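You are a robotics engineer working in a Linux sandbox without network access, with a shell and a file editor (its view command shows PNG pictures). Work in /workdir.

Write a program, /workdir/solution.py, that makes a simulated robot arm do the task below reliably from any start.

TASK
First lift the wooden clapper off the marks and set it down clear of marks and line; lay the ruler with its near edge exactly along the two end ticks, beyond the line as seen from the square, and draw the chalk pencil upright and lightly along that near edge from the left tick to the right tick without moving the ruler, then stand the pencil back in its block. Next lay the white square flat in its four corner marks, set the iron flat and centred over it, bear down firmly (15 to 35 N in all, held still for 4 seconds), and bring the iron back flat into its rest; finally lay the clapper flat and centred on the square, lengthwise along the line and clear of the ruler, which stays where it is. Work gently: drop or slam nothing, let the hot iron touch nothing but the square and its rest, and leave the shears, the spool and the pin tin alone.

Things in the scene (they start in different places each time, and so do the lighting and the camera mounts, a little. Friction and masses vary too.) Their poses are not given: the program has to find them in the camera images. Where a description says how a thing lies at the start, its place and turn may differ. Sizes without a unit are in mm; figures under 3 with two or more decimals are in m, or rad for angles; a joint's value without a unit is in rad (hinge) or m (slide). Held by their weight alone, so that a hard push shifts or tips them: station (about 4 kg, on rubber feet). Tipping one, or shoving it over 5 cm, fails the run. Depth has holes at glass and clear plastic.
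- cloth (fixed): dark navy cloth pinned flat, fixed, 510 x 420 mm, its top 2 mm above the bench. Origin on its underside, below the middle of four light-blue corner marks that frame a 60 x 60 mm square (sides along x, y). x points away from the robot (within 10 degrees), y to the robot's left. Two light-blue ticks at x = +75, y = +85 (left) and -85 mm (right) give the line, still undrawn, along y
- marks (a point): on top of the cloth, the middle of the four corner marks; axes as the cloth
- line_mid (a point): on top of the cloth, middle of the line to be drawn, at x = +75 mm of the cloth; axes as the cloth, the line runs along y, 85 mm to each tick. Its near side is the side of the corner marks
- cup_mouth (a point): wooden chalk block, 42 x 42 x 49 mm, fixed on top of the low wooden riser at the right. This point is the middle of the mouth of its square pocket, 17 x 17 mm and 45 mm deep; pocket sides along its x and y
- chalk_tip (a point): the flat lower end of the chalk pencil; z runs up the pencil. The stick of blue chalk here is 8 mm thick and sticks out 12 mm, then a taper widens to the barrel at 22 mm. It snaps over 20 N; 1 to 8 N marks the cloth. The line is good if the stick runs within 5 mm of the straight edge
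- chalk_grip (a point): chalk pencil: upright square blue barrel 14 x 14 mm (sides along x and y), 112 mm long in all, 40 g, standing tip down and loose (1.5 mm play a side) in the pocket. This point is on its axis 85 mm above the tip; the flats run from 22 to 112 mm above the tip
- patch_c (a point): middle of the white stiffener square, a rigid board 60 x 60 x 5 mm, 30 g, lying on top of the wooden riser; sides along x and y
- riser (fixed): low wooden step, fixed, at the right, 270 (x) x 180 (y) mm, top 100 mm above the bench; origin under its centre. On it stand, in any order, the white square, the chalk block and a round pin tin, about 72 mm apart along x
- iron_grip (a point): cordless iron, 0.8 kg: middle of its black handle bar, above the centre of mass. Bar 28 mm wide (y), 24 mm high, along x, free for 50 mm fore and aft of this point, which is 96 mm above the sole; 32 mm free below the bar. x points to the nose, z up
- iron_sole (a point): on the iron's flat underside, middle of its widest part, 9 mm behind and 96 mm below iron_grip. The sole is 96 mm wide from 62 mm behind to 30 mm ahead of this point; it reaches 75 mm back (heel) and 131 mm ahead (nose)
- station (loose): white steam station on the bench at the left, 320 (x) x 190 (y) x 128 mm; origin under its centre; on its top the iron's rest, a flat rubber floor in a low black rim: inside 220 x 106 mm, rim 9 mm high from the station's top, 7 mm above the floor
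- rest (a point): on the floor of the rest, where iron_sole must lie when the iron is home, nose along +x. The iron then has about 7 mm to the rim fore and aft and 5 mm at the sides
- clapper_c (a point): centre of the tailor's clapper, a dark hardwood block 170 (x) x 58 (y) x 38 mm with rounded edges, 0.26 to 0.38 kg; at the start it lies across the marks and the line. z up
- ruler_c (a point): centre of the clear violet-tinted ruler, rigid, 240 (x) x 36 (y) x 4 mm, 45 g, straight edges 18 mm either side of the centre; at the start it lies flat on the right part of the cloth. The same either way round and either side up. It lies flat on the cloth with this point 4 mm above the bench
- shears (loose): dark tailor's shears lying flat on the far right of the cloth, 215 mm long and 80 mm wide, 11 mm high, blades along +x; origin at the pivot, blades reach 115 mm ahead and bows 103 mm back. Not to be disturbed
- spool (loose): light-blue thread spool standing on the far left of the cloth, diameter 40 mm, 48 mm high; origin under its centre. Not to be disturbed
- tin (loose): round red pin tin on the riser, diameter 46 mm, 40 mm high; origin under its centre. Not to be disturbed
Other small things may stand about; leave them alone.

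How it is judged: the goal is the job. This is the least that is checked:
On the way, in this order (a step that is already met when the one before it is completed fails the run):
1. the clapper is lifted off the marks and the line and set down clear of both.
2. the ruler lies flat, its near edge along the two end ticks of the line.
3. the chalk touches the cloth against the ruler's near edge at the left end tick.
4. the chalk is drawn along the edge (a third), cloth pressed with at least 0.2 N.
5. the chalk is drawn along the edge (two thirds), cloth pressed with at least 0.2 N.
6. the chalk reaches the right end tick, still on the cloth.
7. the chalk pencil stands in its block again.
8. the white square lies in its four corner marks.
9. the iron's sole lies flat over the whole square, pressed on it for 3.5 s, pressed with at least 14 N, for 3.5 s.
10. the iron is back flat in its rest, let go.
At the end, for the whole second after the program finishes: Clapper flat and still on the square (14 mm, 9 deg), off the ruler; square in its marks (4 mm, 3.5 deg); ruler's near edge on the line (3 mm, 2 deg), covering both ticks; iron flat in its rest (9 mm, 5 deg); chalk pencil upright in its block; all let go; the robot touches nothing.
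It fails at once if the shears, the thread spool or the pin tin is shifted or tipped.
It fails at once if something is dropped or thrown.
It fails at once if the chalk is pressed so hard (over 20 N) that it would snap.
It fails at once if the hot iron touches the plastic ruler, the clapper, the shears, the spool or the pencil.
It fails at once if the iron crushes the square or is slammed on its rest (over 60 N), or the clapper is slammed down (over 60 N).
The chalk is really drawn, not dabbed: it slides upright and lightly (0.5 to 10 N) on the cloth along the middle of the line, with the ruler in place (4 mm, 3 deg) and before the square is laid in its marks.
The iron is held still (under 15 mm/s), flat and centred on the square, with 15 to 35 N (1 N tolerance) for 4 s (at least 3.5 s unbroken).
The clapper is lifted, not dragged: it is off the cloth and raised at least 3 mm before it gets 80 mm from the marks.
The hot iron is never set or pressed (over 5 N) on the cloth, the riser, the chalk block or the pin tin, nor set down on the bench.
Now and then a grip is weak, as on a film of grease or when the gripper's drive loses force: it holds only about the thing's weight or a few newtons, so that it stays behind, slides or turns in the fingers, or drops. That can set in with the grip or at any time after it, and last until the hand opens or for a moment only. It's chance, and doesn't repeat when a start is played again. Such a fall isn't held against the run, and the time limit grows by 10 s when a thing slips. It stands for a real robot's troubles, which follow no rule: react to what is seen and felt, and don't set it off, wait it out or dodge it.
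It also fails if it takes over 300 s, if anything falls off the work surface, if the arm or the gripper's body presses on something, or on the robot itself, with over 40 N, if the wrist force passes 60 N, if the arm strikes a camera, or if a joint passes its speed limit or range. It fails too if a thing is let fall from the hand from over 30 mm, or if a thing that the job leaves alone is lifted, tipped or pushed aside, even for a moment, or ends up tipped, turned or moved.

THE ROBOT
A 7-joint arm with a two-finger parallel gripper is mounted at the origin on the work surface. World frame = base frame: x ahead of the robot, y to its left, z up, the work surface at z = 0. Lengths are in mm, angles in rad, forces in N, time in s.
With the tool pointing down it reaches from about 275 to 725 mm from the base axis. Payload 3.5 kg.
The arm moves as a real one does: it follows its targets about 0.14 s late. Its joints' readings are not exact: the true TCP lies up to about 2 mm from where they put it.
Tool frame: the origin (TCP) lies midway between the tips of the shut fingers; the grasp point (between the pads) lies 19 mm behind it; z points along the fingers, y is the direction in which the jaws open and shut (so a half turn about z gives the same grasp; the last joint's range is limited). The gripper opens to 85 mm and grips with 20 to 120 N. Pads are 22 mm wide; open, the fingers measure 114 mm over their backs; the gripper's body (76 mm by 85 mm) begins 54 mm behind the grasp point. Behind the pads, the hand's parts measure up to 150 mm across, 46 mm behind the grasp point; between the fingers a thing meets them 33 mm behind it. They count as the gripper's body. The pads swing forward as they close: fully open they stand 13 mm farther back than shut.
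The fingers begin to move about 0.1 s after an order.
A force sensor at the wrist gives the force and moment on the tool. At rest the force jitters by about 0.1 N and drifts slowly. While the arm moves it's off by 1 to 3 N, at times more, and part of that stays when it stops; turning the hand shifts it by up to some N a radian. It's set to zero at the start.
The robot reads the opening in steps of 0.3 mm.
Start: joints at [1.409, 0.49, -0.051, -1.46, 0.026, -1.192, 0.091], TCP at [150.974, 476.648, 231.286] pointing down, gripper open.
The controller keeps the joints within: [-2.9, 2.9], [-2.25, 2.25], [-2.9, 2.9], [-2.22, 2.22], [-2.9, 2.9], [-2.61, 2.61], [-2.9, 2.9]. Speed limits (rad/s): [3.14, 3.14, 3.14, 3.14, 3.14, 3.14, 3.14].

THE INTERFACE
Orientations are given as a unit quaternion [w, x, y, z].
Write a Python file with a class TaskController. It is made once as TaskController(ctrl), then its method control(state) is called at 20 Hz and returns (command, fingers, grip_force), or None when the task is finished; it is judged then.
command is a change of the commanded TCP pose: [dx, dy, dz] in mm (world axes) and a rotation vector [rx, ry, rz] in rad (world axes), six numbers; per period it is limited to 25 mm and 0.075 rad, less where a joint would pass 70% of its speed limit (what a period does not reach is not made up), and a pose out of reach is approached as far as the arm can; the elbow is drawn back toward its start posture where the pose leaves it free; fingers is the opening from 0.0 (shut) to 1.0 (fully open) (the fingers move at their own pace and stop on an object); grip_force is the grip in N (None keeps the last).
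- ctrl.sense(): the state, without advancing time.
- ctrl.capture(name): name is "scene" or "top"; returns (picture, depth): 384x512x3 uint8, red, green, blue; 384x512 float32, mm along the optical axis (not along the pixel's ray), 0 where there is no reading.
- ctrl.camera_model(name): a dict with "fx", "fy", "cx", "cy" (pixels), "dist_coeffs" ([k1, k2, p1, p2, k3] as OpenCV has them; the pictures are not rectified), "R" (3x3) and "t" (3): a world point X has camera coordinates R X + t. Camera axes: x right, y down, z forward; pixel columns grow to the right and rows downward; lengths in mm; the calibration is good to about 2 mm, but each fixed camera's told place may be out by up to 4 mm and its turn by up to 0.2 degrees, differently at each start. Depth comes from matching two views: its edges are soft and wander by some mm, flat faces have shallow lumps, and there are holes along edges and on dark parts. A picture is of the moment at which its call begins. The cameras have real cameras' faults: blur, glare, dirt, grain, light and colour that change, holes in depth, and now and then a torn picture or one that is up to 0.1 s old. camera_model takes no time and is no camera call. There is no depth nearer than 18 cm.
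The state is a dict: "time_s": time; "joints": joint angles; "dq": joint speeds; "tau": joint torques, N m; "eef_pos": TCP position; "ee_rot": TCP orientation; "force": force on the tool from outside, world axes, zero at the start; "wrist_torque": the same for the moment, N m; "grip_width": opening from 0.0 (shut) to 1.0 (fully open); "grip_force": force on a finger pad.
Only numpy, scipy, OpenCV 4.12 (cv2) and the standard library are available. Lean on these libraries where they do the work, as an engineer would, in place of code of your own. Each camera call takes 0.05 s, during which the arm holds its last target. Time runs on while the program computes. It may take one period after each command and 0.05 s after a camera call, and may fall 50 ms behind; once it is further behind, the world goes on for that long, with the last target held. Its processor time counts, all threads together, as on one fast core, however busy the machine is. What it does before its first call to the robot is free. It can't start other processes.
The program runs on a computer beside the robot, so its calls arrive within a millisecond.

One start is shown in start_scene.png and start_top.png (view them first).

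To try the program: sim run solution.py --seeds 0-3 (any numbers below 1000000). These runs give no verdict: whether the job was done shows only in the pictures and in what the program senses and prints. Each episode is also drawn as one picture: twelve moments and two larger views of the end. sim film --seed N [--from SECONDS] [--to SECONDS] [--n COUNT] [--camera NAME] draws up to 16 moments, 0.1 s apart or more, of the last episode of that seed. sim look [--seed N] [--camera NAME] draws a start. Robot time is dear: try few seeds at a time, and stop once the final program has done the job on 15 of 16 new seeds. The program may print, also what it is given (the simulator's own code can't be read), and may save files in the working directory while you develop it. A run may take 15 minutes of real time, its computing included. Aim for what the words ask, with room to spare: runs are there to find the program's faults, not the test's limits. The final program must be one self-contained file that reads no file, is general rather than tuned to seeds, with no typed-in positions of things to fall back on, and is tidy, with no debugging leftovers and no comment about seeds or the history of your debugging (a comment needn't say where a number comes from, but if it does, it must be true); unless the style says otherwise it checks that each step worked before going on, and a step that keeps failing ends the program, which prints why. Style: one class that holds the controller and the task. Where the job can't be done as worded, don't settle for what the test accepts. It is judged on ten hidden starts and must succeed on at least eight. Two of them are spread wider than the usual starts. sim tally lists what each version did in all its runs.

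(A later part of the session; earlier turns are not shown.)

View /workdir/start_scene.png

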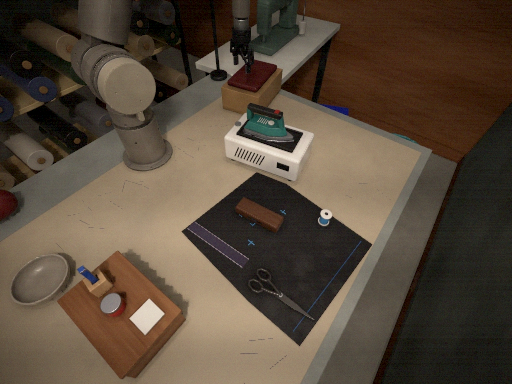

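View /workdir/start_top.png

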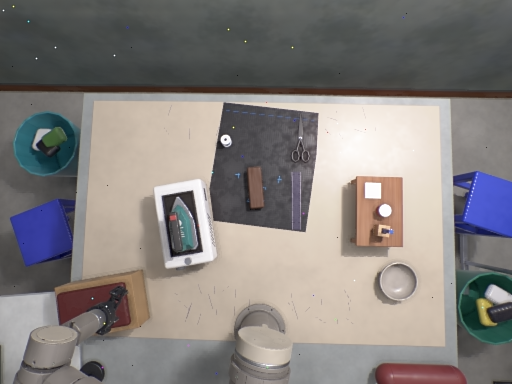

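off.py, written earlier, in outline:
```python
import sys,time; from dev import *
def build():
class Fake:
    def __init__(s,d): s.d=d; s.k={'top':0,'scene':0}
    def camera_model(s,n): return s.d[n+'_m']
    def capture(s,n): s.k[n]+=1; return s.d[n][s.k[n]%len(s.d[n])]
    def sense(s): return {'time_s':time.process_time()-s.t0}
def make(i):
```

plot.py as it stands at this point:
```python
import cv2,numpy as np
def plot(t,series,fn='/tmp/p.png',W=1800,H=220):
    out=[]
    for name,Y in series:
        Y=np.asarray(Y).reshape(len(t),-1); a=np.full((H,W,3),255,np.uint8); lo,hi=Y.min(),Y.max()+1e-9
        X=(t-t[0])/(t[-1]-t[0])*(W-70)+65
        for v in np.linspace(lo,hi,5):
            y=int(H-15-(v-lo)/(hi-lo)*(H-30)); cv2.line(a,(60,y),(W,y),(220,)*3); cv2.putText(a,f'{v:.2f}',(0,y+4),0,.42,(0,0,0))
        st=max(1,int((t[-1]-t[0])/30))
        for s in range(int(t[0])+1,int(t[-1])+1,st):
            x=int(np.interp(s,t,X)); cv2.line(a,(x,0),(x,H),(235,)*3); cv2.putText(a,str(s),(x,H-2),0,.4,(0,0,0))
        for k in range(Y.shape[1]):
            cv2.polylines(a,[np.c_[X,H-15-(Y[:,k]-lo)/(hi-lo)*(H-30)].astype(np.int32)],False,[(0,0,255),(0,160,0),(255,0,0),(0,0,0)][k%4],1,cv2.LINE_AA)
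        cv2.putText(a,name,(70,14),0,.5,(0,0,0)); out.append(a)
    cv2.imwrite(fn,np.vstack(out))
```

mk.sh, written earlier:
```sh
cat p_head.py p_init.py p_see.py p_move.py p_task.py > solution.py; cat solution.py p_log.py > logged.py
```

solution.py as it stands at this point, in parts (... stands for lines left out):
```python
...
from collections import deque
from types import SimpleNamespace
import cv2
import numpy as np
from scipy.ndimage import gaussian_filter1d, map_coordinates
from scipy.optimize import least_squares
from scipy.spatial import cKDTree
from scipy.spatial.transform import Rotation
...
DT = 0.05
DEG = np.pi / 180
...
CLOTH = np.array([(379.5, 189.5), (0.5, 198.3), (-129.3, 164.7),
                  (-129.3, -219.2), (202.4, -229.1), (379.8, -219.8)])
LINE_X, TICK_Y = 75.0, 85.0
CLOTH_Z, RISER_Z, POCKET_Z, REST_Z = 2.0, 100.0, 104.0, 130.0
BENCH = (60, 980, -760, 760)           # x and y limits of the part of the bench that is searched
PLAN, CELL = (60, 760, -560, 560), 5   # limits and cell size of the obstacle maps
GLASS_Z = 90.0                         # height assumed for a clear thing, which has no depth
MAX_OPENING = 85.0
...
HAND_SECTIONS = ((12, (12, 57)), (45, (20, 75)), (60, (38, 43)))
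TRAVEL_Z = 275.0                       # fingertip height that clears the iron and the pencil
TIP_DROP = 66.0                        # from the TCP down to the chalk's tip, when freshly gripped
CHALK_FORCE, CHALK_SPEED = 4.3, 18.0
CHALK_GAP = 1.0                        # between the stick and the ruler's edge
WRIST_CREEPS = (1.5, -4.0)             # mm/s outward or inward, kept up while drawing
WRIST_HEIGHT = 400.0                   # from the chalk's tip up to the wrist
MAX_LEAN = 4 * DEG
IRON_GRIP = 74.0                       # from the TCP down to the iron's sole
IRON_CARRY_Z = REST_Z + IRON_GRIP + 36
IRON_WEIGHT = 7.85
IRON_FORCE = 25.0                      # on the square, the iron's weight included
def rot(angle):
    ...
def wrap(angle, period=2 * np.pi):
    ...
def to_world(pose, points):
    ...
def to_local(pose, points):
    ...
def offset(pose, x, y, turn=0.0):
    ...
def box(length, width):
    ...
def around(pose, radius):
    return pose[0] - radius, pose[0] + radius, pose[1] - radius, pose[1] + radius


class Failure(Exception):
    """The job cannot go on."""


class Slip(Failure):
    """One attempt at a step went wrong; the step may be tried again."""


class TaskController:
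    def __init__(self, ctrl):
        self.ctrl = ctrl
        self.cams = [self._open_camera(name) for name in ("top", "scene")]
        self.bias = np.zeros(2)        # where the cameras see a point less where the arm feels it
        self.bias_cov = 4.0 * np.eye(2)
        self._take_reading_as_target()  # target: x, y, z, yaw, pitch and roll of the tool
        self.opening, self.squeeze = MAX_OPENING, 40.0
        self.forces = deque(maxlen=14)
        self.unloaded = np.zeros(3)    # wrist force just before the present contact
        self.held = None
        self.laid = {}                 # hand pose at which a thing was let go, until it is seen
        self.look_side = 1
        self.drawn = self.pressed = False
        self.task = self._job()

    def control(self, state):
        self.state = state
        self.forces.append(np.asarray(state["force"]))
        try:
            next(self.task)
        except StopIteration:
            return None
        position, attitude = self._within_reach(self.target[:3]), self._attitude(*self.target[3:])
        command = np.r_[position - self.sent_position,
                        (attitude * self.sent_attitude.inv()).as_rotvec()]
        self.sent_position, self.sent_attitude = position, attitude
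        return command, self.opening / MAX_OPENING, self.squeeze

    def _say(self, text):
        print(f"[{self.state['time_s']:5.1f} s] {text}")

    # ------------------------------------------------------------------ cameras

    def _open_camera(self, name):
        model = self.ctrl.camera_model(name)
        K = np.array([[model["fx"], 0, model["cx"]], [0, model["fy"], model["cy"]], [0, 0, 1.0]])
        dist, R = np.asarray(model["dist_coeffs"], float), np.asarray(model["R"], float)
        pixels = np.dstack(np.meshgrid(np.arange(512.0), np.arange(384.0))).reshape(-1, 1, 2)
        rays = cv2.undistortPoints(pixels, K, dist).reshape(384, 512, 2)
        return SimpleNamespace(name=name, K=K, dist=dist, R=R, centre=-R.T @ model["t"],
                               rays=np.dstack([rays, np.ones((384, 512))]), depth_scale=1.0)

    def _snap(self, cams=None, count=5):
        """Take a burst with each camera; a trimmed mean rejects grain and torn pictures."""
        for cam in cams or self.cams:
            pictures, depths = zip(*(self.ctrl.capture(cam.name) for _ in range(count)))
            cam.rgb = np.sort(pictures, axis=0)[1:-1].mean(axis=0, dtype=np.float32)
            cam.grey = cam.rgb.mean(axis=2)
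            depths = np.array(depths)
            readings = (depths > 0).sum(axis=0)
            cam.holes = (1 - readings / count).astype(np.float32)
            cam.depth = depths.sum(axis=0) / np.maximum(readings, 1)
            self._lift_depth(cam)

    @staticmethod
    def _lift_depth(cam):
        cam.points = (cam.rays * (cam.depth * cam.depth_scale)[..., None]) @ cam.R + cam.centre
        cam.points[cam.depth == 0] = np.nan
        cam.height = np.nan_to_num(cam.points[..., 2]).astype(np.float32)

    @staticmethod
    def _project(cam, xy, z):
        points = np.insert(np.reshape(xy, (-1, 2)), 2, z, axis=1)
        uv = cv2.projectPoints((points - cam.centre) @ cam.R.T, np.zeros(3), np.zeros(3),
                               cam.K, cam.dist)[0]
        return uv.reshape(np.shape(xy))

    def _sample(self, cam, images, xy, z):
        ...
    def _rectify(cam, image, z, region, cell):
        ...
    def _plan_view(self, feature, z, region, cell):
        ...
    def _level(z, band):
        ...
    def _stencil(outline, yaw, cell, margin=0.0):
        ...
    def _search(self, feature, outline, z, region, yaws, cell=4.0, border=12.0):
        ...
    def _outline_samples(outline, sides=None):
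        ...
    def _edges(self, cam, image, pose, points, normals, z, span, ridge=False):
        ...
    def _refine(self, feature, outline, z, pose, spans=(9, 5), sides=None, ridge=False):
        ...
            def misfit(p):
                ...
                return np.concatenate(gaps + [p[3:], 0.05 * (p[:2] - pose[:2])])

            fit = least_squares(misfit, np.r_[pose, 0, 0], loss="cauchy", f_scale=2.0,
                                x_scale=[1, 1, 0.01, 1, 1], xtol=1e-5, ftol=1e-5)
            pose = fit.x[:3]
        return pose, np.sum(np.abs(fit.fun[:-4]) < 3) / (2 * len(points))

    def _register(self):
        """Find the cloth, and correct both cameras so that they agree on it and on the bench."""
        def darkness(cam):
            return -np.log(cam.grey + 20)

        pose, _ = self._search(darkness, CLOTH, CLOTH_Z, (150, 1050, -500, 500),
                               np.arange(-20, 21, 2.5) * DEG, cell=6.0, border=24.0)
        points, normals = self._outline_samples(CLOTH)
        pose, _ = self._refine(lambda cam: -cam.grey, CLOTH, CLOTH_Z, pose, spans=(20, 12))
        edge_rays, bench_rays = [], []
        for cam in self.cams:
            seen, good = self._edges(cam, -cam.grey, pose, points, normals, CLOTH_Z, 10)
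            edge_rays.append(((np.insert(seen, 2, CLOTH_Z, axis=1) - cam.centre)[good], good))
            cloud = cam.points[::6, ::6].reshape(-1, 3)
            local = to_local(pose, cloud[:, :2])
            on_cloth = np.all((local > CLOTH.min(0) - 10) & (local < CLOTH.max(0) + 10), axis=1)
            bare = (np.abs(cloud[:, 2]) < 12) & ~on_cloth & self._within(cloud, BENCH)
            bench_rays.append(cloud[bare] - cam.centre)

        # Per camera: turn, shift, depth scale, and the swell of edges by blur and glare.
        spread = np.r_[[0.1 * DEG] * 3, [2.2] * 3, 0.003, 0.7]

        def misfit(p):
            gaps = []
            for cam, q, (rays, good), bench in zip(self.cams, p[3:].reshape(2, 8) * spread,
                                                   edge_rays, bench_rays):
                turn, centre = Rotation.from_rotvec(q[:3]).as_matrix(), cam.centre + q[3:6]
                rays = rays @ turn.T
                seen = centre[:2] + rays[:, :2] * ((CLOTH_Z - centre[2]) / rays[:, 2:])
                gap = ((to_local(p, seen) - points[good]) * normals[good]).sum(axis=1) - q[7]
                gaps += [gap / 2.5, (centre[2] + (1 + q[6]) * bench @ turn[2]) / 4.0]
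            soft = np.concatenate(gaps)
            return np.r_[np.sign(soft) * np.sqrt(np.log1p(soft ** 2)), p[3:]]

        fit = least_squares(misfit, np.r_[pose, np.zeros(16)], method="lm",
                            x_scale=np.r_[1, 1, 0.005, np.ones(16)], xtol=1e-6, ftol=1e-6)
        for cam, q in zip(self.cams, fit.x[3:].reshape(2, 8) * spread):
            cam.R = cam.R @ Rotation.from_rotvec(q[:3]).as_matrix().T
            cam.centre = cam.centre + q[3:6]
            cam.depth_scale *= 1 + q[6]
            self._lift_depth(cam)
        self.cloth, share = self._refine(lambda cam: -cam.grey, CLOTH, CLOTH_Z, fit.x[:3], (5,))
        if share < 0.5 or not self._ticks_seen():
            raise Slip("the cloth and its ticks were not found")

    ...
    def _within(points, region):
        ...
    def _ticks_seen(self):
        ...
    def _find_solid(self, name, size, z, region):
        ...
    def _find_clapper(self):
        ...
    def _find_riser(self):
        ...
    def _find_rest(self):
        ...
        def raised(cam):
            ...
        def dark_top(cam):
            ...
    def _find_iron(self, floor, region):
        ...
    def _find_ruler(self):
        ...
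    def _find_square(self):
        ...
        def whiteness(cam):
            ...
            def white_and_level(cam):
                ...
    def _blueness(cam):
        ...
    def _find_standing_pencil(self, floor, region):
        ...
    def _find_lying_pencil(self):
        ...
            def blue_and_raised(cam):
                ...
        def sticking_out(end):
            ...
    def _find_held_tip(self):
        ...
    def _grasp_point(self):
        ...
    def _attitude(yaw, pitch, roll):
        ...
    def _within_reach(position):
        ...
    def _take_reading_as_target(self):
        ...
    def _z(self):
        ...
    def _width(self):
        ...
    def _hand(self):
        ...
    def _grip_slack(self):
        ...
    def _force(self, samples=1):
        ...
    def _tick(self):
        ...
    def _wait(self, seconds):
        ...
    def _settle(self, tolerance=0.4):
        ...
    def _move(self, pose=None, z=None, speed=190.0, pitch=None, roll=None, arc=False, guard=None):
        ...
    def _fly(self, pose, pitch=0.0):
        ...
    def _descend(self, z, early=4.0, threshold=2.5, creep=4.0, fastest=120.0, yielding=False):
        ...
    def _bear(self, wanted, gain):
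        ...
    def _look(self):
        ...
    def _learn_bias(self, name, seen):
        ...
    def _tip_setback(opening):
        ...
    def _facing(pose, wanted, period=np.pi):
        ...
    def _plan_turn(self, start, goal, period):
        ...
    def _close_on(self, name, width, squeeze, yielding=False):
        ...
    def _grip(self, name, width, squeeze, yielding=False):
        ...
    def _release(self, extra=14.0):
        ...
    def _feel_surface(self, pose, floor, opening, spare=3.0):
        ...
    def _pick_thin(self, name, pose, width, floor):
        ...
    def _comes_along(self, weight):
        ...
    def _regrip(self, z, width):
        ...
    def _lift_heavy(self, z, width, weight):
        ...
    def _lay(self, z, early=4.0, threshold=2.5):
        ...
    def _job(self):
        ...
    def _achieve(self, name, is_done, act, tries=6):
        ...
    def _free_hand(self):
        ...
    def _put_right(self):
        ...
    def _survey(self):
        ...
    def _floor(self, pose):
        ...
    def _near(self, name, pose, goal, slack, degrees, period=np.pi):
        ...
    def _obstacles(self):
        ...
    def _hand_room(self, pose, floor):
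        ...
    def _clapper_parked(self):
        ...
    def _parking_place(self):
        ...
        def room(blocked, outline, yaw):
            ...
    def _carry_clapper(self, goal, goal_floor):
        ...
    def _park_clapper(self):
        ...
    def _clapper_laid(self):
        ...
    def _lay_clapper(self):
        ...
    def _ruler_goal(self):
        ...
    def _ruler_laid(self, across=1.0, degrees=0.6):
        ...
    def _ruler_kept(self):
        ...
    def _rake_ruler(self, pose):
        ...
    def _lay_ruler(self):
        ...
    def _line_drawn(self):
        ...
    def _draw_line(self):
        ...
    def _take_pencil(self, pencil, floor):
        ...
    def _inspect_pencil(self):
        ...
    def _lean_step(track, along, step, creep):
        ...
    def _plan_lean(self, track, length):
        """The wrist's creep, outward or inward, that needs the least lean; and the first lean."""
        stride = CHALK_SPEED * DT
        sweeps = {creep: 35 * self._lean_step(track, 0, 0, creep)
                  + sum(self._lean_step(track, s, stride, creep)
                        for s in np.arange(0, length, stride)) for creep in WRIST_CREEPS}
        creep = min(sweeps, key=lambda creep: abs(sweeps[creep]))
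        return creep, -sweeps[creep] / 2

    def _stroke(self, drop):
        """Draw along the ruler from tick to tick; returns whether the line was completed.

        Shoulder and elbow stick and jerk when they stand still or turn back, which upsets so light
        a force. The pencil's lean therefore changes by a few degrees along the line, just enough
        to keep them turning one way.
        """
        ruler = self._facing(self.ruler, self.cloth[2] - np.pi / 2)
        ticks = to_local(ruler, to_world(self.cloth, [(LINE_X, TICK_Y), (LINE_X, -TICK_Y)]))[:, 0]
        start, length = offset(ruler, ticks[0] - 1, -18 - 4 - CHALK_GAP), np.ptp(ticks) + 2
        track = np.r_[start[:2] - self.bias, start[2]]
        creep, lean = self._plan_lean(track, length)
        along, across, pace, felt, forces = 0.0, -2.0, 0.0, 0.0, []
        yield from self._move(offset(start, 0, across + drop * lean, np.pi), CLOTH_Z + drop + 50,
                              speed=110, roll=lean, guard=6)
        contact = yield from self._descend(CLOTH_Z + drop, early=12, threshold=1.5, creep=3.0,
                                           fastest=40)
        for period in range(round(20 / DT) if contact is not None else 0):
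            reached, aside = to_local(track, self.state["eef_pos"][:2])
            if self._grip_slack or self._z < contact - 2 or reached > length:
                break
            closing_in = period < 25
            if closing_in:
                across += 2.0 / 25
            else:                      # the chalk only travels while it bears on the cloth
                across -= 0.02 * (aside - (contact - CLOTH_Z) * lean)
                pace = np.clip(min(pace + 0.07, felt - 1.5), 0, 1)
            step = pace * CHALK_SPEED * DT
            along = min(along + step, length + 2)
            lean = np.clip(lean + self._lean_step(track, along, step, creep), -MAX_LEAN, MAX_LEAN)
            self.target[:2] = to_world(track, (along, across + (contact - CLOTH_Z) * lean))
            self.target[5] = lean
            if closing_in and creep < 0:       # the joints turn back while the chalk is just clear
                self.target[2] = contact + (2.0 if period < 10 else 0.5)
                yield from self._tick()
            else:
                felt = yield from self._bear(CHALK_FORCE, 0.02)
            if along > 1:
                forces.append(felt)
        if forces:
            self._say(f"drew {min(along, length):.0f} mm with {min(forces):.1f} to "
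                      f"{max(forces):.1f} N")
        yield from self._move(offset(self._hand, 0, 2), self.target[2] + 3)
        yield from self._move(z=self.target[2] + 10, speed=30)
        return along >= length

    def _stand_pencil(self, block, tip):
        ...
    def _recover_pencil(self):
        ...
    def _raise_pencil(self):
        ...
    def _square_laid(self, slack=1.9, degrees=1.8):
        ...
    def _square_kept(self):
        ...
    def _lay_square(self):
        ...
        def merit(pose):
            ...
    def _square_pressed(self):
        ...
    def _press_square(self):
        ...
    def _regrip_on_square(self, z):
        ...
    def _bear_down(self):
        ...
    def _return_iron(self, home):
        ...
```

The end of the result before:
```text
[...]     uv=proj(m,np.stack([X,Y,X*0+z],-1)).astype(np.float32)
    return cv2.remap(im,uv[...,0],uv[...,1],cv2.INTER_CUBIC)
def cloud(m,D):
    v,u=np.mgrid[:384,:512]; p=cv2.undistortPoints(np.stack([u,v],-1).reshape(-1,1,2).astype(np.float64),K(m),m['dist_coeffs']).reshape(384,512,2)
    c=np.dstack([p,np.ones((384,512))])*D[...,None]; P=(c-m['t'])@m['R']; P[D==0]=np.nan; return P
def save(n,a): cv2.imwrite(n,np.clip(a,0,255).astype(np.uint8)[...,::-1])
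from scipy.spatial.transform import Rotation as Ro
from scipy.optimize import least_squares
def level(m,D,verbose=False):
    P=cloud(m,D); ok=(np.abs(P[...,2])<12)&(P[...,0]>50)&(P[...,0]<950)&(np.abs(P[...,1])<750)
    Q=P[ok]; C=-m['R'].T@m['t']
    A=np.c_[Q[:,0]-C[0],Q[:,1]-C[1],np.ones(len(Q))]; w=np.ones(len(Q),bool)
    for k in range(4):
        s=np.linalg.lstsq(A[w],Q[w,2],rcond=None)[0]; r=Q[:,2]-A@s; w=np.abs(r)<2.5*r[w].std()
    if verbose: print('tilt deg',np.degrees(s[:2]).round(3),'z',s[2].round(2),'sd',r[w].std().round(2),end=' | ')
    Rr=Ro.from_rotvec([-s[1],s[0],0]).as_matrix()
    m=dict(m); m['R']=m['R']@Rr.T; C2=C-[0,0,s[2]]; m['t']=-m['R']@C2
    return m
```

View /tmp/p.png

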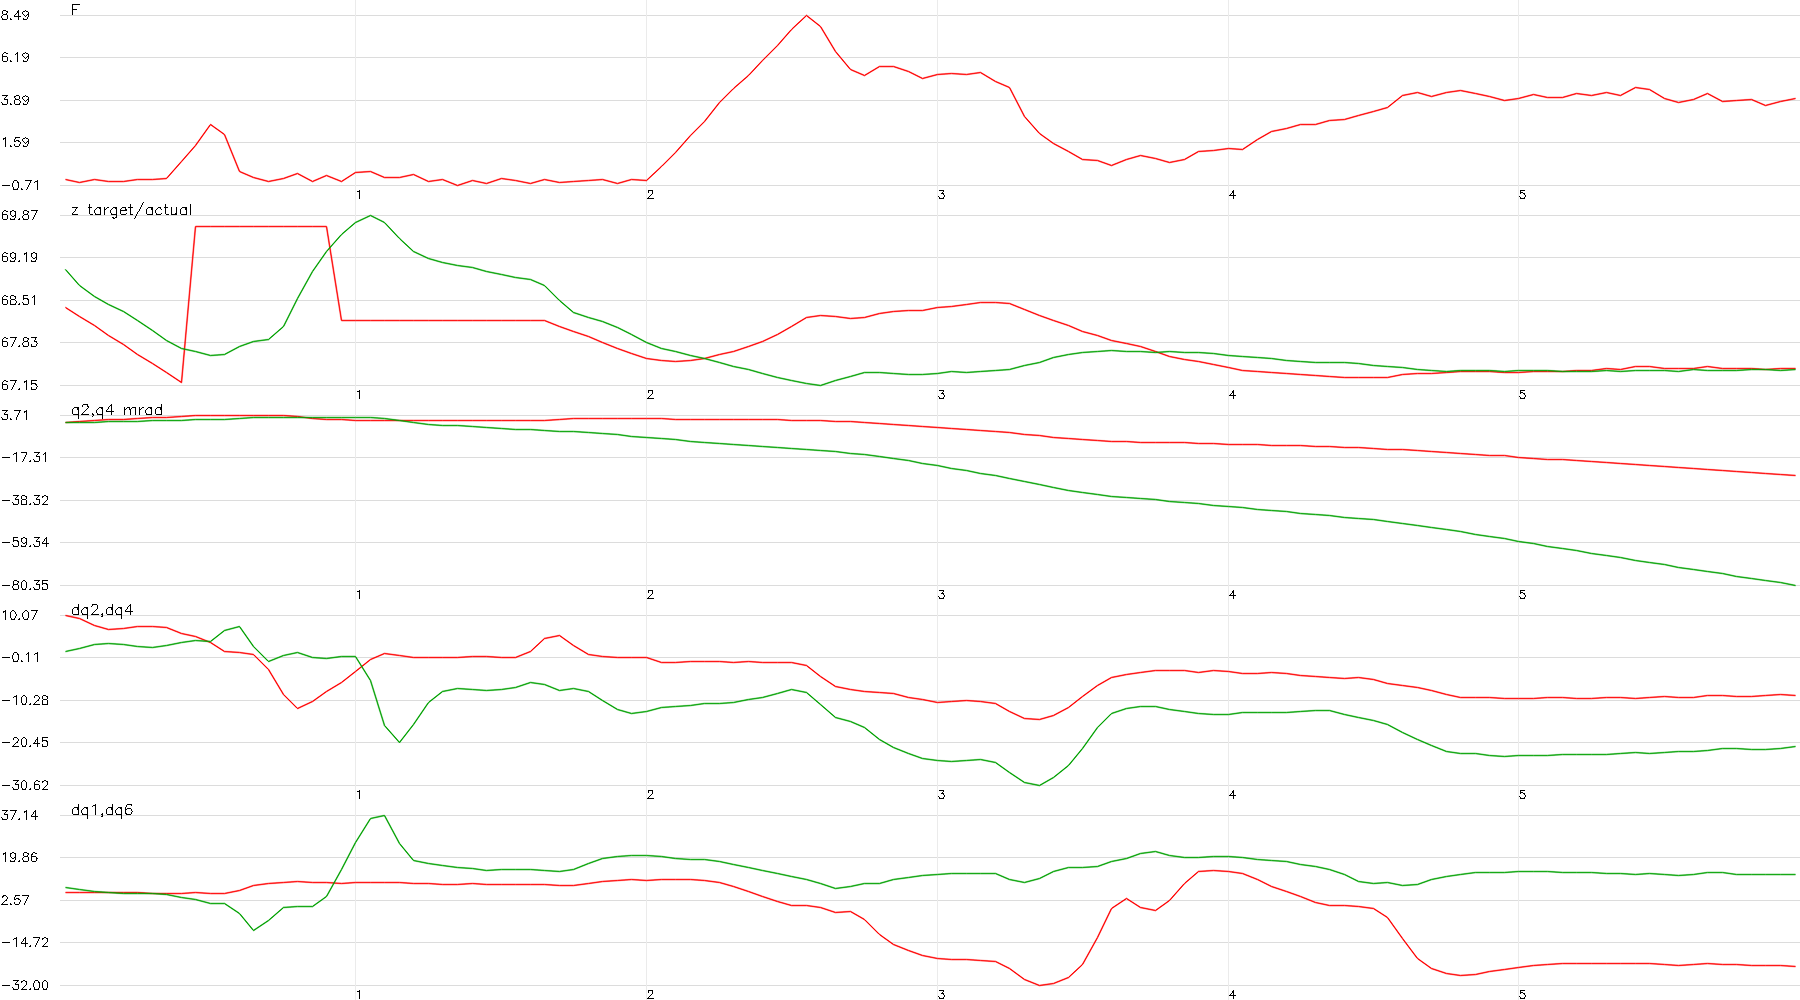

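```bash
cd /workdir && mv data/g_18788.pkl data/s103.pkl && cat > chk.py <<'E'
from off import *
def show(i):
    c=make(i); c.riser=c._find_riser(); rest=c._find_rest(); ir,h=c._find_iron(130,around(rest,200))
    for cam in c.cams:
        m=c.ctrl.camera_model(cam.name); print(cam.name,'shift',(cam.centre+np.asarray(m['R']).T@m['t']).round(1),'turn',(Rotation.from_matrix(cam.R.T@m['R']).as_rotvec()/DEG).round(2),round(cam.depth_scale,4))
    print('iron',to_local(offset(rest,9,0),ir[:2]).round(1),rest.round(2),c.cloth)
    rows=[]
    for cam in c.cams:
        row=[]
        for z,p,o,ctr in ((134,offset(rest,28,0),box(236,122),offset(rest,28,0)),(238,ir,box(134,28),offset(rest,28,0)),(2,c.cloth,box(60,60),offset(c.cloth,30,0))):
            reg=around(ctr,150); v=c._rectify(cam,cam.rgb,z,reg,.6).copy()
            if z==2: v=v*2
            cv2.polylines(v,[(((to_world(p,o)-(reg[0],reg[2]))/.6)*16).astype(np.int32)],True,(0,255,0),1,8,4)
            if z==2:
                for y in (85,-85): cv2.circle(v,tuple(((to_world(p,(75,y))-(reg[0],reg[2]))/.6).astype(int)),12,(0,255,0))
            row.append(v[:495,:495])
        rows.append(np.hstack(row))
    save('/tmp/a.png',np.vstack(rows)); return c
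if __name__=='__main__': show(int(sys.argv[1]))
E
python3 chk.py 103
```

View /tmp/a.png

```text
top shift [-0.9 -0.1  0.7] turn [-0.19  0.05 -0.01] 0.9995
scene shift [0.9 0.1 1.4] turn [ 0.09  0.05 -0.01] 0.996
iron [-1.1  8.9] [3.5736e+02 2.9529e+02 7.0000e-02] [ 5.64103847e+02 -6.35255342e+00  1.07657360e-01]
```

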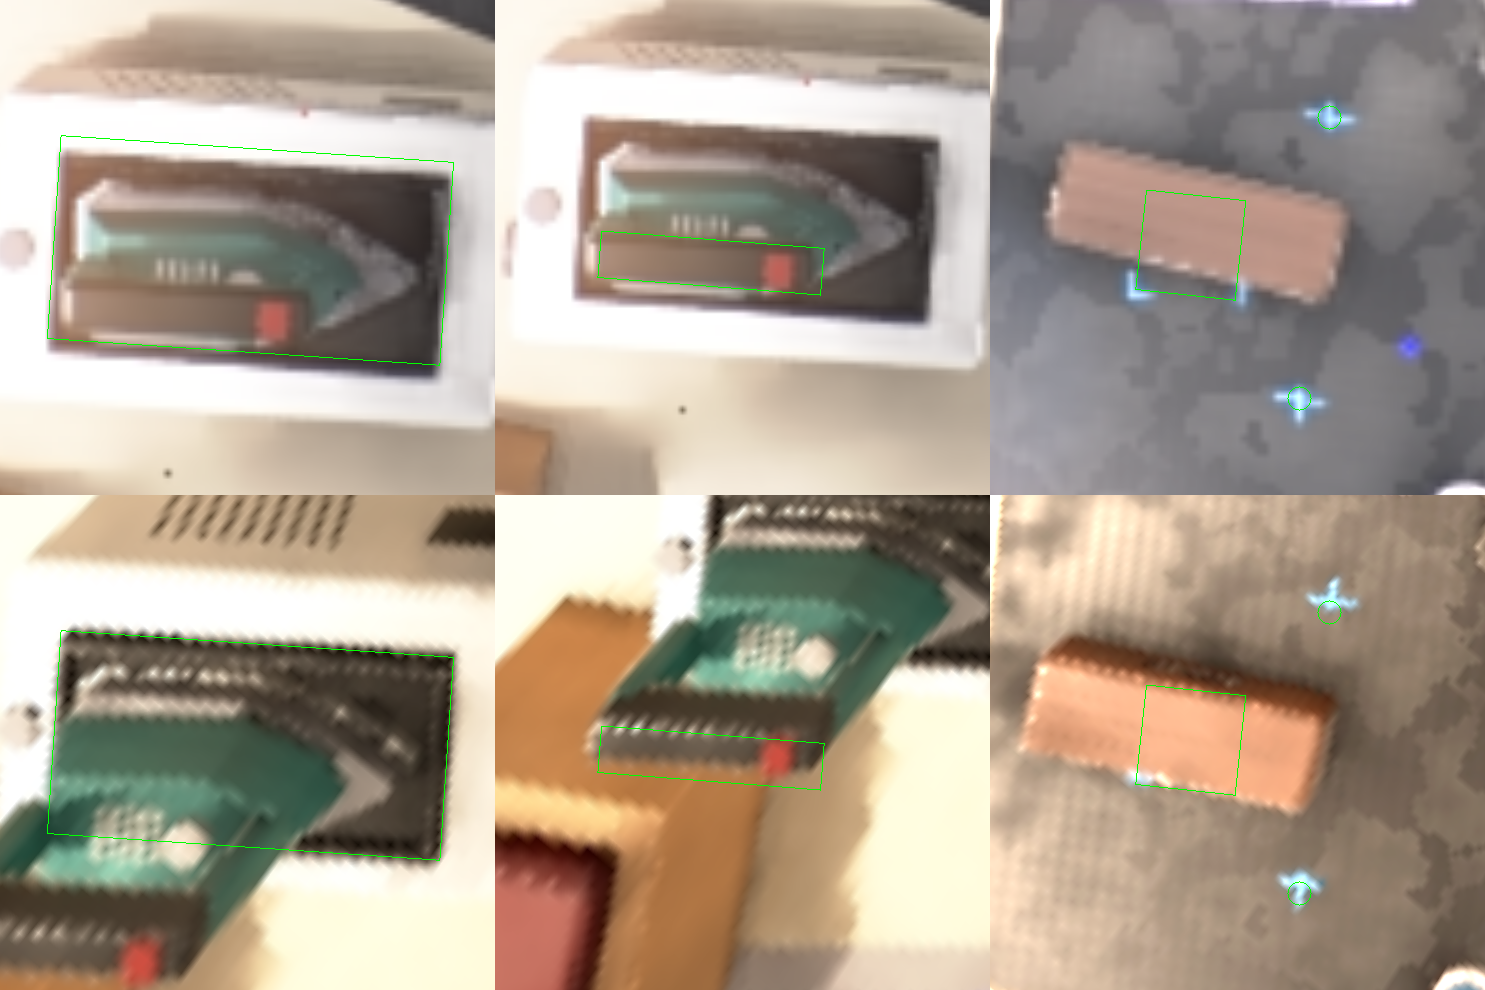

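```bash
cd /workdir && cat > chk2.py <<'E'
from off import *
from plot import *
c=make(103); P,N=c._outline_samples(CLOTH); S=[]; ims=[]
for cam in c.cams:
    seen,good=c._edges(cam,-cam.grey,c.cloth,P,N,2,14); g=((to_local(c.cloth,seen)-P)*N).sum(1); g[~good]=0; S.append((cam.name,g[:,None]))
    reg=(380,1000,-300,300); v=c._rectify(cam,cam.rgb,2,reg,.8).copy()
    cv2.polylines(v,[(((to_world(c.cloth,CLOTH)-(reg[0],reg[2]))/.8)*16).astype(np.int32)],True,(0,255,0),1,8,4); ims.append(v)
plot(np.arange(len(P)),S,H=250); save('/tmp/a.png',np.hstack(ims))
E
python3 chk2.py
```

View /tmp/a.png

View /tmp/p.png

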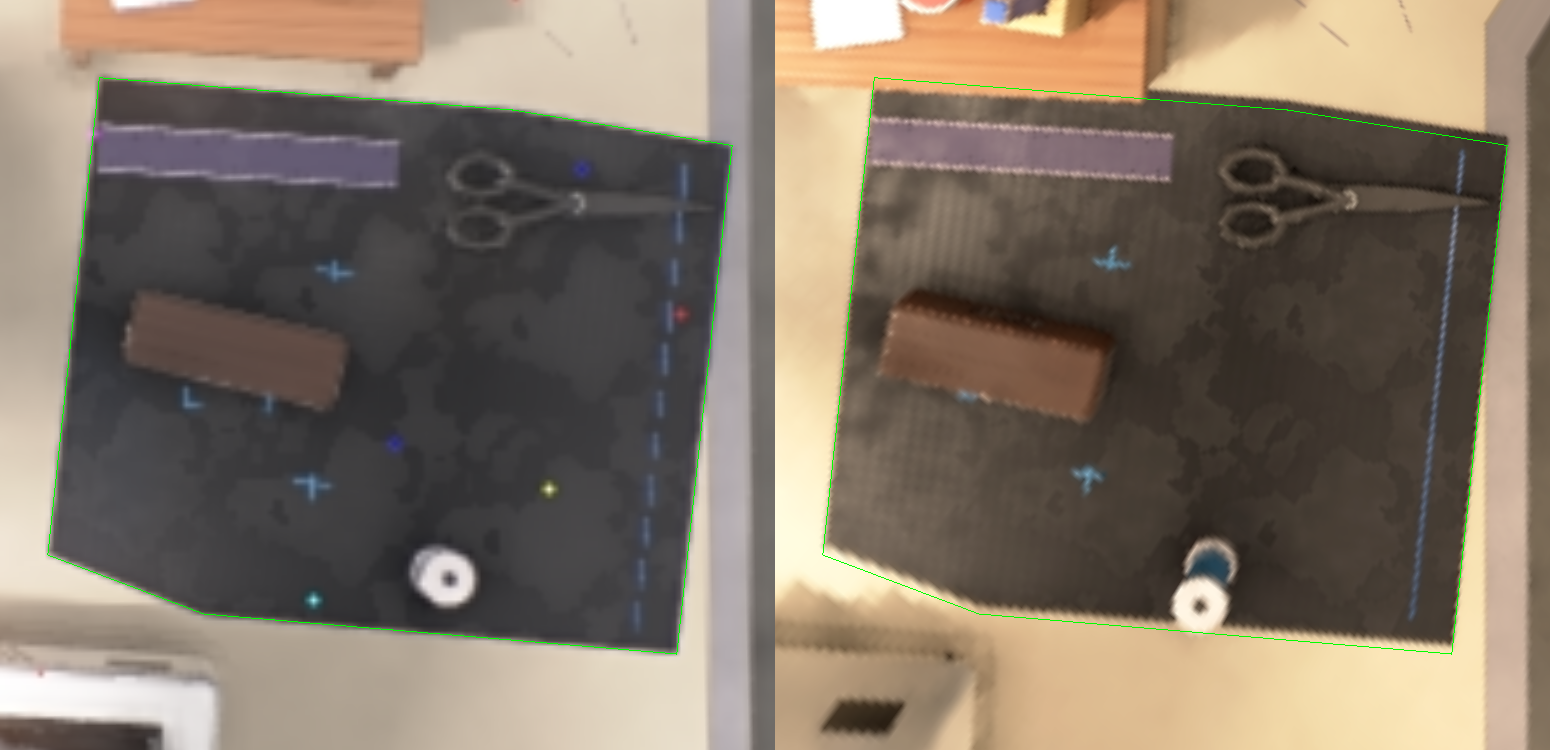

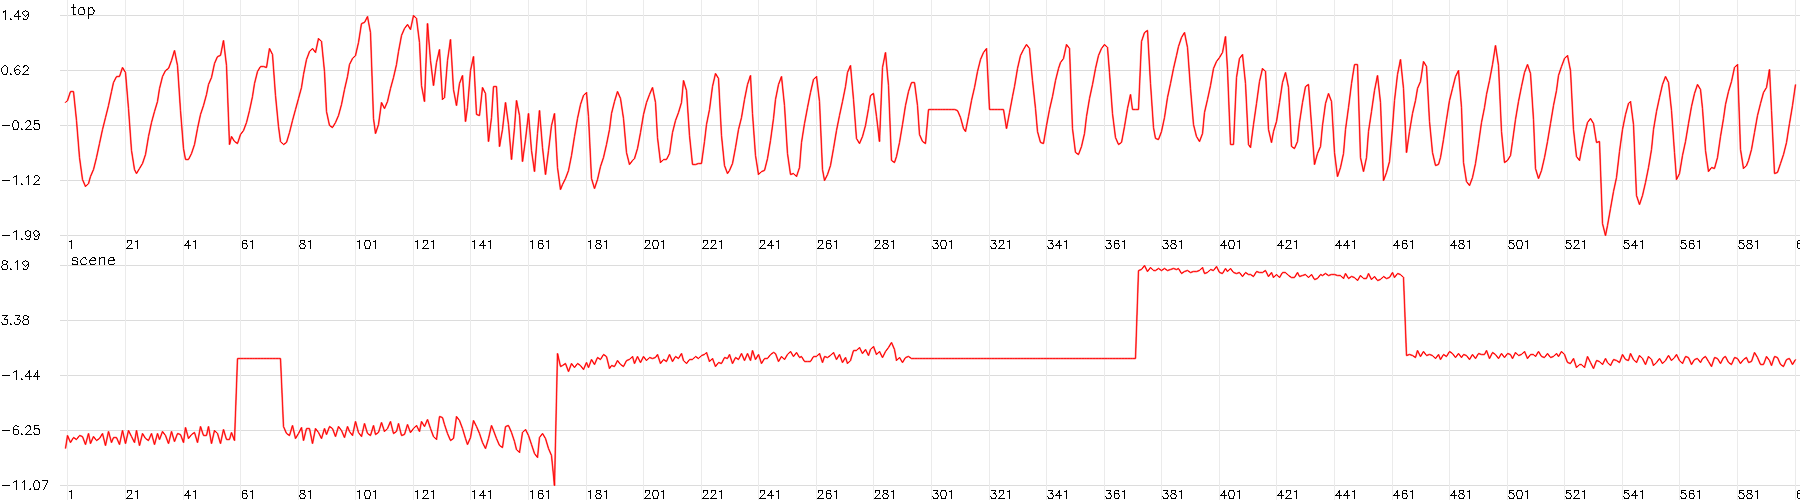

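```bash
cd /workdir && cp solution.py data/sol_v14.py && python3 - <<'E'
s=open('p_see.py').read()
a=s.index('    def _register(self):'); b=s.index('        edge_rays, bench_rays = [], []')
s=s[:a]+'''    def _register(self):
        """Find the cloth, and correct both cameras so that they agree on it and on the bench."""
        def darkness(cam):
            return -np.log(cam.grey + 20)

        pose, _ = self._search(darkness, CLOTH, CLOTH_Z, (150, 1050, -500, 500),
                               np.arange(-20, 21, 2.5) * DEG, cell=6.0, border=24.0)
        pose, _ = self._refine(lambda cam: -cam.grey, CLOTH, CLOTH_Z, pose, spans=(20, 12))
        for span in (28, 8):
            pose = self._align_cameras(pose, span)
        self.cloth, _ = self._refine(lambda cam: -cam.grey, CLOTH, CLOTH_Z, pose, spans=(5,))
        points, normals = self._outline_samples(CLOTH)
        for cam in self.cams:
            seen, good = self._edges(cam, -cam.grey, self.cloth, points, normals, CLOTH_Z, 8)
            gaps = ((to_local(self.cloth, seen) - points) * normals).sum(axis=1)
            if np.mean(good & (np.abs(gaps) < 2.5)) < 0.6:
                raise Slip(f"the cloth's outline does not fit in the {cam.name} camera")
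        if not self._ticks_seen():
            raise Slip("the ticks were not found on the cloth")

    def _align_cameras(self, pose, span):
        """Adjust the cameras to the cloth's edges within span of the pose; returns a better pose."""
        points, normals = self._outline_samples(CLOTH)
'''+s[b:]
s=s.replace("points, normals, CLOTH_Z, 10)","points, normals, CLOTH_Z, span)")
a=s.index('        self.cloth, share = self._refine('); b=s.index('    @staticmethod\n    def _within(')
s=s[:a]+'        return fit.x[:3]\n\n'+s[b:]
s=s.replace('"""Adjust the cameras to the cloth\'s edges within span of the pose; returns a better pose."""','"""Fit the cameras to the cloth\'s edges within span of the pose; returns a better pose."""')
open('p_see.py','w').write(s)
s=open('p_task.py').read()
def sub(a,b):
    global s; assert s.count(a)==1,a; s=s.replace(a,b)
sub("35 * self._lean_step","45 * self._lean_step")
sub('''        along, across, pace, felt, forces = 0.0, -2.0, 0.0, 0.0, []
''','''        along, across, pace, felt, forces = 0.0, -2.0, 0.0, 0.0, []
        closing_periods = 25 if creep > 0 else 10
''')
sub("closing_in = period < 25","closing_in = period < closing_periods")
sub("across += 2.0 / 25","across += 2.0 / closing_periods")
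sub("contact + (2.0 if period < 10 else 0.5)","contact + 1.6")
sub("self._bear(CHALK_FORCE, 0.02)","self._bear(min(CHALK_FORCE, felt + 3), 0.02)")
open('p_task.py','w').write(s)
E
sh mk.sh; cat > chk3.py <<'E'
from off import *
rng=np.random.default_rng(0); P,N=TaskController._outline_samples(CLOTH)
def go(i,pert):
    d=load(i)
    if pert:
        for n in ('top','scene'):
            m=d[n+'_m']=dict(d[n+'_m']); R=np.asarray(m['R']); C=-R.T@m['t']; v=rng.normal(size=3); w=rng.normal(size=3)
            R=R@Rotation.from_rotvec(w/np.linalg.norm(w)*.2*DEG).as_matrix(); m['R']=R; m['t']=-R@(C+5*v/np.linalg.norm(v))
    c=TaskController.__new__(TaskController); c.ctrl=Fake(d); c.ctrl.t0=0
    c.cams=[c._open_camera(n) for n in ('top','scene')]; c._snap(); t=time.process_time()
    try: c._register(); ok='ok'
    except Slip as e: ok=str(e)
    t=time.process_time()-t; sh=[]; po=[]
    for cam in c.cams:
        seen,good=c._edges(cam,-cam.grey,c.cloth,P,N,2,14); g=((to_local(c.cloth,seen)-P)*N).sum(1); sh.append(np.mean(good&(abs(g)<2.5)))
        A=np.c_[N,P[:,0]*N[:,1]-P[:,1]*N[:,0],np.ones(len(P))][good]; po.append(least_squares(lambda x:A@x-g[good],np.zeros(4),loss='soft_l1').x[:2])
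    rest=c._find_rest(); ir,h=c._find_iron(130,around(rest,200))
    print(i,pert,ok,'t%.2f'%t,'share',np.round(sh,2),'dis',(po[0]-po[1]).round(1),'cloth',c.cloth[:2].round(1),'iron',to_local(offset(rest,9,0),ir[:2]).round(1))
for i in [103]+list(range(20)):
    for p in (0,1,1): go(i,p)
E
python3 chk3.py
```

```text
103 0 ok t0.19 share [0.97 0.84] dis [0. 0.] cloth [564.4  -9.7] iron [-0.8  0.9]
103 1 ok t0.20 share [0.98 0.84] dis [0. 0.] cloth [567.1  -8.9] iron [-1.   1.2]
103 1 ok t0.21 share [0.97 0.84] dis [0. 0.] cloth [563.   -7.7] iron [-0.8  0.8]
0 0 ok t0.19 share [0.98 0.97] dis [-0.  0.] cloth [ 424.3 -124.2] iron [ 1.  -3.3]
0 1 ok t0.21 share [0.99 0.97] dis [ 0. -0.] cloth [ 423.9 -124. ] iron [ 1.  -3.3]
0 1 ok t0.21 share [0.98 0.97] dis [-0.  0.] cloth [ 424.9 -122.9] iron [ 0.9 -3.2]
1 0 ok t0.20 share [0.98 0.85] dis [ 0. -0.] cloth [552.9 -28. ] iron [-0.6  0.5]
1 1 ok t0.20 share [0.98 0.85] dis [0. 0.] cloth [552.7 -25.7] iron [-0.6  0.5]
1 1 ok t0.19 share [0.97 0.85] dis [-0. -0.] cloth [554.3 -27.9] iron [-1.   0.4]
2 0 ok t0.19 share [0.99 0.84] dis [ 0. -0.] cloth [549.5 -40.8] iron [-2.9 -0.8]
2 1 ok t0.19 share [0.99 0.84] dis [0. 0.] cloth [550.7 -39.2] iron [-3.  -0.3]
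2 1 ok t0.19 share [0.99 0.84] dis [ 0. -0.] cloth [547.5 -37.2] iron [-3.  -0.5]
3 0 ok t0.18 share [0.98 0.97] dis [0. 0.] cloth [474.5 -41.9] iron [-0.2 -0.4]
3 1 ok t0.18 share [0.98 0.97] dis [0. 0.] cloth [474.5 -44.2] iron [ 0.1 -0.6]
3 1 ok t0.20 share [0.98 0.97] dis [0. 0.] cloth [473.2 -41.8] iron [ 0.1 -0.6]
4 0 ok t0.18 share [0.99 0.97] dis [0. 0.] cloth [448.  -23.1] iron [-0.5 -0.5]
4 1 ok t0.19 share [0.99 0.97] dis [0. 0.] cloth [447.6 -20.9] iron [-0.5 -0.2]
4 1 ok t0.18 share [0.99 0.97] dis [0. 0.] cloth [446.8 -19. ] iron [-0.5 -0.5]
5 0 ok t0.18 share [0.99 0.86] dis [0.  0.1] cloth [509.8 -29.5] iron [1.1 1.3]
5 1 ok t0.20 share [0.99 0.86] dis [0.  0.1] cloth [509.3 -30. ] iron [1.3 1.5]
5 1 ok t0.20 share [0.99 0.86] dis [0.  0.1] cloth [509.1 -30.1] iron [1.6 0.5]
6 0 ok t0.17 share [0.98 0.94] dis [0. 0.] cloth [552.7 106.2] iron [-0.6 -0.5]
6 1 ok t0.20 share [0.98 0.94] dis [0. 0.] cloth [555.9 106.9] iron [-0.8 -0.2]
6 1 ok t0.19 share [0.98 0.94] dis [0. 0.] cloth [551.5 106.3] iron [-0.7 -0.3]
7 0 ok t0.19 share [0.98 0.97] dis [ 0. -0.] cloth [517.6  82.3] iron [-3.3 -1.2]
7 1 ok t0.20 share [0.98 0.97] dis [ 0. -0.] cloth [519.1  83.4] iron [-3.3 -1.1]
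7 1 ok t0.18 share [0.98 0.97] dis [ 0. -0.] cloth [520.6  83.5] iron [-3.4 -1.2]
8 0 ok t0.19 share [0.98 0.97] dis [ 0. -0.] cloth [489.4  97.6] iron [ 3.8 -4.1]
8 1 ok t0.19 share [0.98 0.97] dis [ 0. -0.] cloth [487.6  97.2] iron [ 3.9 -4. ]
8 1 ok t0.18 share [0.98 0.97] dis [0. 0.] cloth [487.4  94.2] iron [ 3.8 -4. ]
9 0 ok t0.20 share [1.   0.97] dis [0. 0.] cloth [564.   28.4] iron [-1.5  1.1]
9 1 ok t0.21 share [1.   0.97] dis [0. 0.] cloth [565.8  30.2] iron [-1.5  1.3]
9 1 ok t0.20 share [1.   0.97] dis [0.  0.1] cloth [564.9  29. ] iron [-1.5  1.3]
10 0 ok t0.18 share [0.87 0.91] dis [0. 0.] cloth [574.9 -32.2] iron [-0.6  0.4]
10 1 ok t0.19 share [0.87 0.9 ] dis [ 0. -0.] cloth [576.9 -29.5] iron [-0.6  0.3]
10 1 ok t0.18 share [0.87 0.9 ] dis [ 0. -0.] cloth [574.5 -34.2] iron [-0.5  0.4]
11 0 ok t0.18 share [0.93 0.97] dis [0. 0.] cloth [452.5 -85.4] iron [-1.2 -2.9]
11 1 ok t0.20 share [0.93 0.97] dis [0. 0.] cloth [449.5 -82.6] iron [-1.1 -3.1]
11 1 ok t0.18 share [0.93 0.97] dis [0. 0.] cloth [453.9 -86.9] iron [-1.2 -2.7]
12 0 ok t0.18 share [0.98 0.97] dis [0. 0.] cloth [559.8  81.2] iron [-0.1 -3.5]
12 1 ok t0.18 share [0.98 0.97] dis [ 0. -0.] cloth [559.6  81.2] iron [-0.1 -3.3]
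12 1 ok t0.19 share [0.98 0.97] dis [0. 0.] cloth [562.1  78.7] iron [-0.1 -3.6]
13 0 ok t0.18 share [0.99 0.93] dis [ 0. -0.] cloth [466.3 -17.6] iron [ 0.7 -1.8]
13 1 ok t0.18 share [0.99 0.93] dis [ 0. -0.] cloth [469.2 -18.9] iron [ 0.7 -1.5]
13 1 ok t0.17 share [0.99 0.93] dis [ 0. -0.] cloth [470.5 -16.8] iron [ 0.8 -1.9]
14 0 ok t0.18 share [1.   0.96] dis [0. 0.] cloth [ 429.8 -107.5] iron [ 0.4 -0.9]
14 1 ok t0.19 share [1.   0.96] dis [ 0. -0.] cloth [ 428.8 -107.7] iron [ 0.2 -0.9]
14 1 ok t0.18 share [1.   0.96] dis [0. 0.] cloth [ 431.3 -103.7] iron [ 0.4 -0.8]
15 0 ok t0.18 share [0.98 0.97] dis [ 0. -0.] cloth [506.   -6.6] iron [3.2 0.6]
15 1 ok t0.19 share [0.98 0.97] dis [ 0. -0.] cloth [506.6  -8.7] iron [3.3 0.4]
15 1 ok t0.20 share [0.98 0.97] dis [ 0. -0.] cloth [507.3  -6.1] iron [3.  0.7]
16 0 ok t0.19 share [0.97 0.84] dis [ 0.  -0.1] cloth [547.4  71.2] iron [ 0.8 -0.8]
16 1 ok t0.18 share [0.97 0.84] dis [ 0.  -0.1] cloth [542.7  72.3] iron [ 0.7 -0.9]
16 1 ok t0.18 share [0.97 0.84] dis [ 0.  -0.1] cloth [543.8  72.6] iron [ 0.8 -0.9]
17 0 ok t0.19 share [0.98 0.97] dis [0. 0.] cloth [579.1 -60.8] iron [-0.3  1.2]
17 1 ok t0.18 share [0.98 0.97] dis [0. 0.] cloth [581.3 -60.5] iron [-0.2  0.9]
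17 1 ok t0.18 share [0.98 0.97] dis [0. 0.] cloth [581.  -57.9] iron [-0.1  0.9]
18 0 ok t0.20 share [0.98 0.91] dis [-0.  -0.1] cloth [437.8 -11.9] iron [2.3 0.7]
18 1 ok t0.19 share [0.98 0.91] dis [-0.  -0.1] cloth [434.5  -8.6] iron [2.3 0.4]
18 1 ok t0.19 share [0.97 0.91] dis [-0. -0.] cloth [438.   -9.7] iron [2.3 0.6]
19 0 ok t0.18 share [0.98 0.97] dis [ 0. -0.] cloth [462.   45.6] iron [ 2.6 -1.5]
19 1 ok t0.22 share [0.98 0.97] dis [ 0. -0.] cloth [461.3  47.5] iron [ 2.5 -1.7]
19 1 ok t0.22 share [0.98 0.97] dis [0. 0.] cloth [460.7  44.9] iron [ 2.5 -1.4]
```

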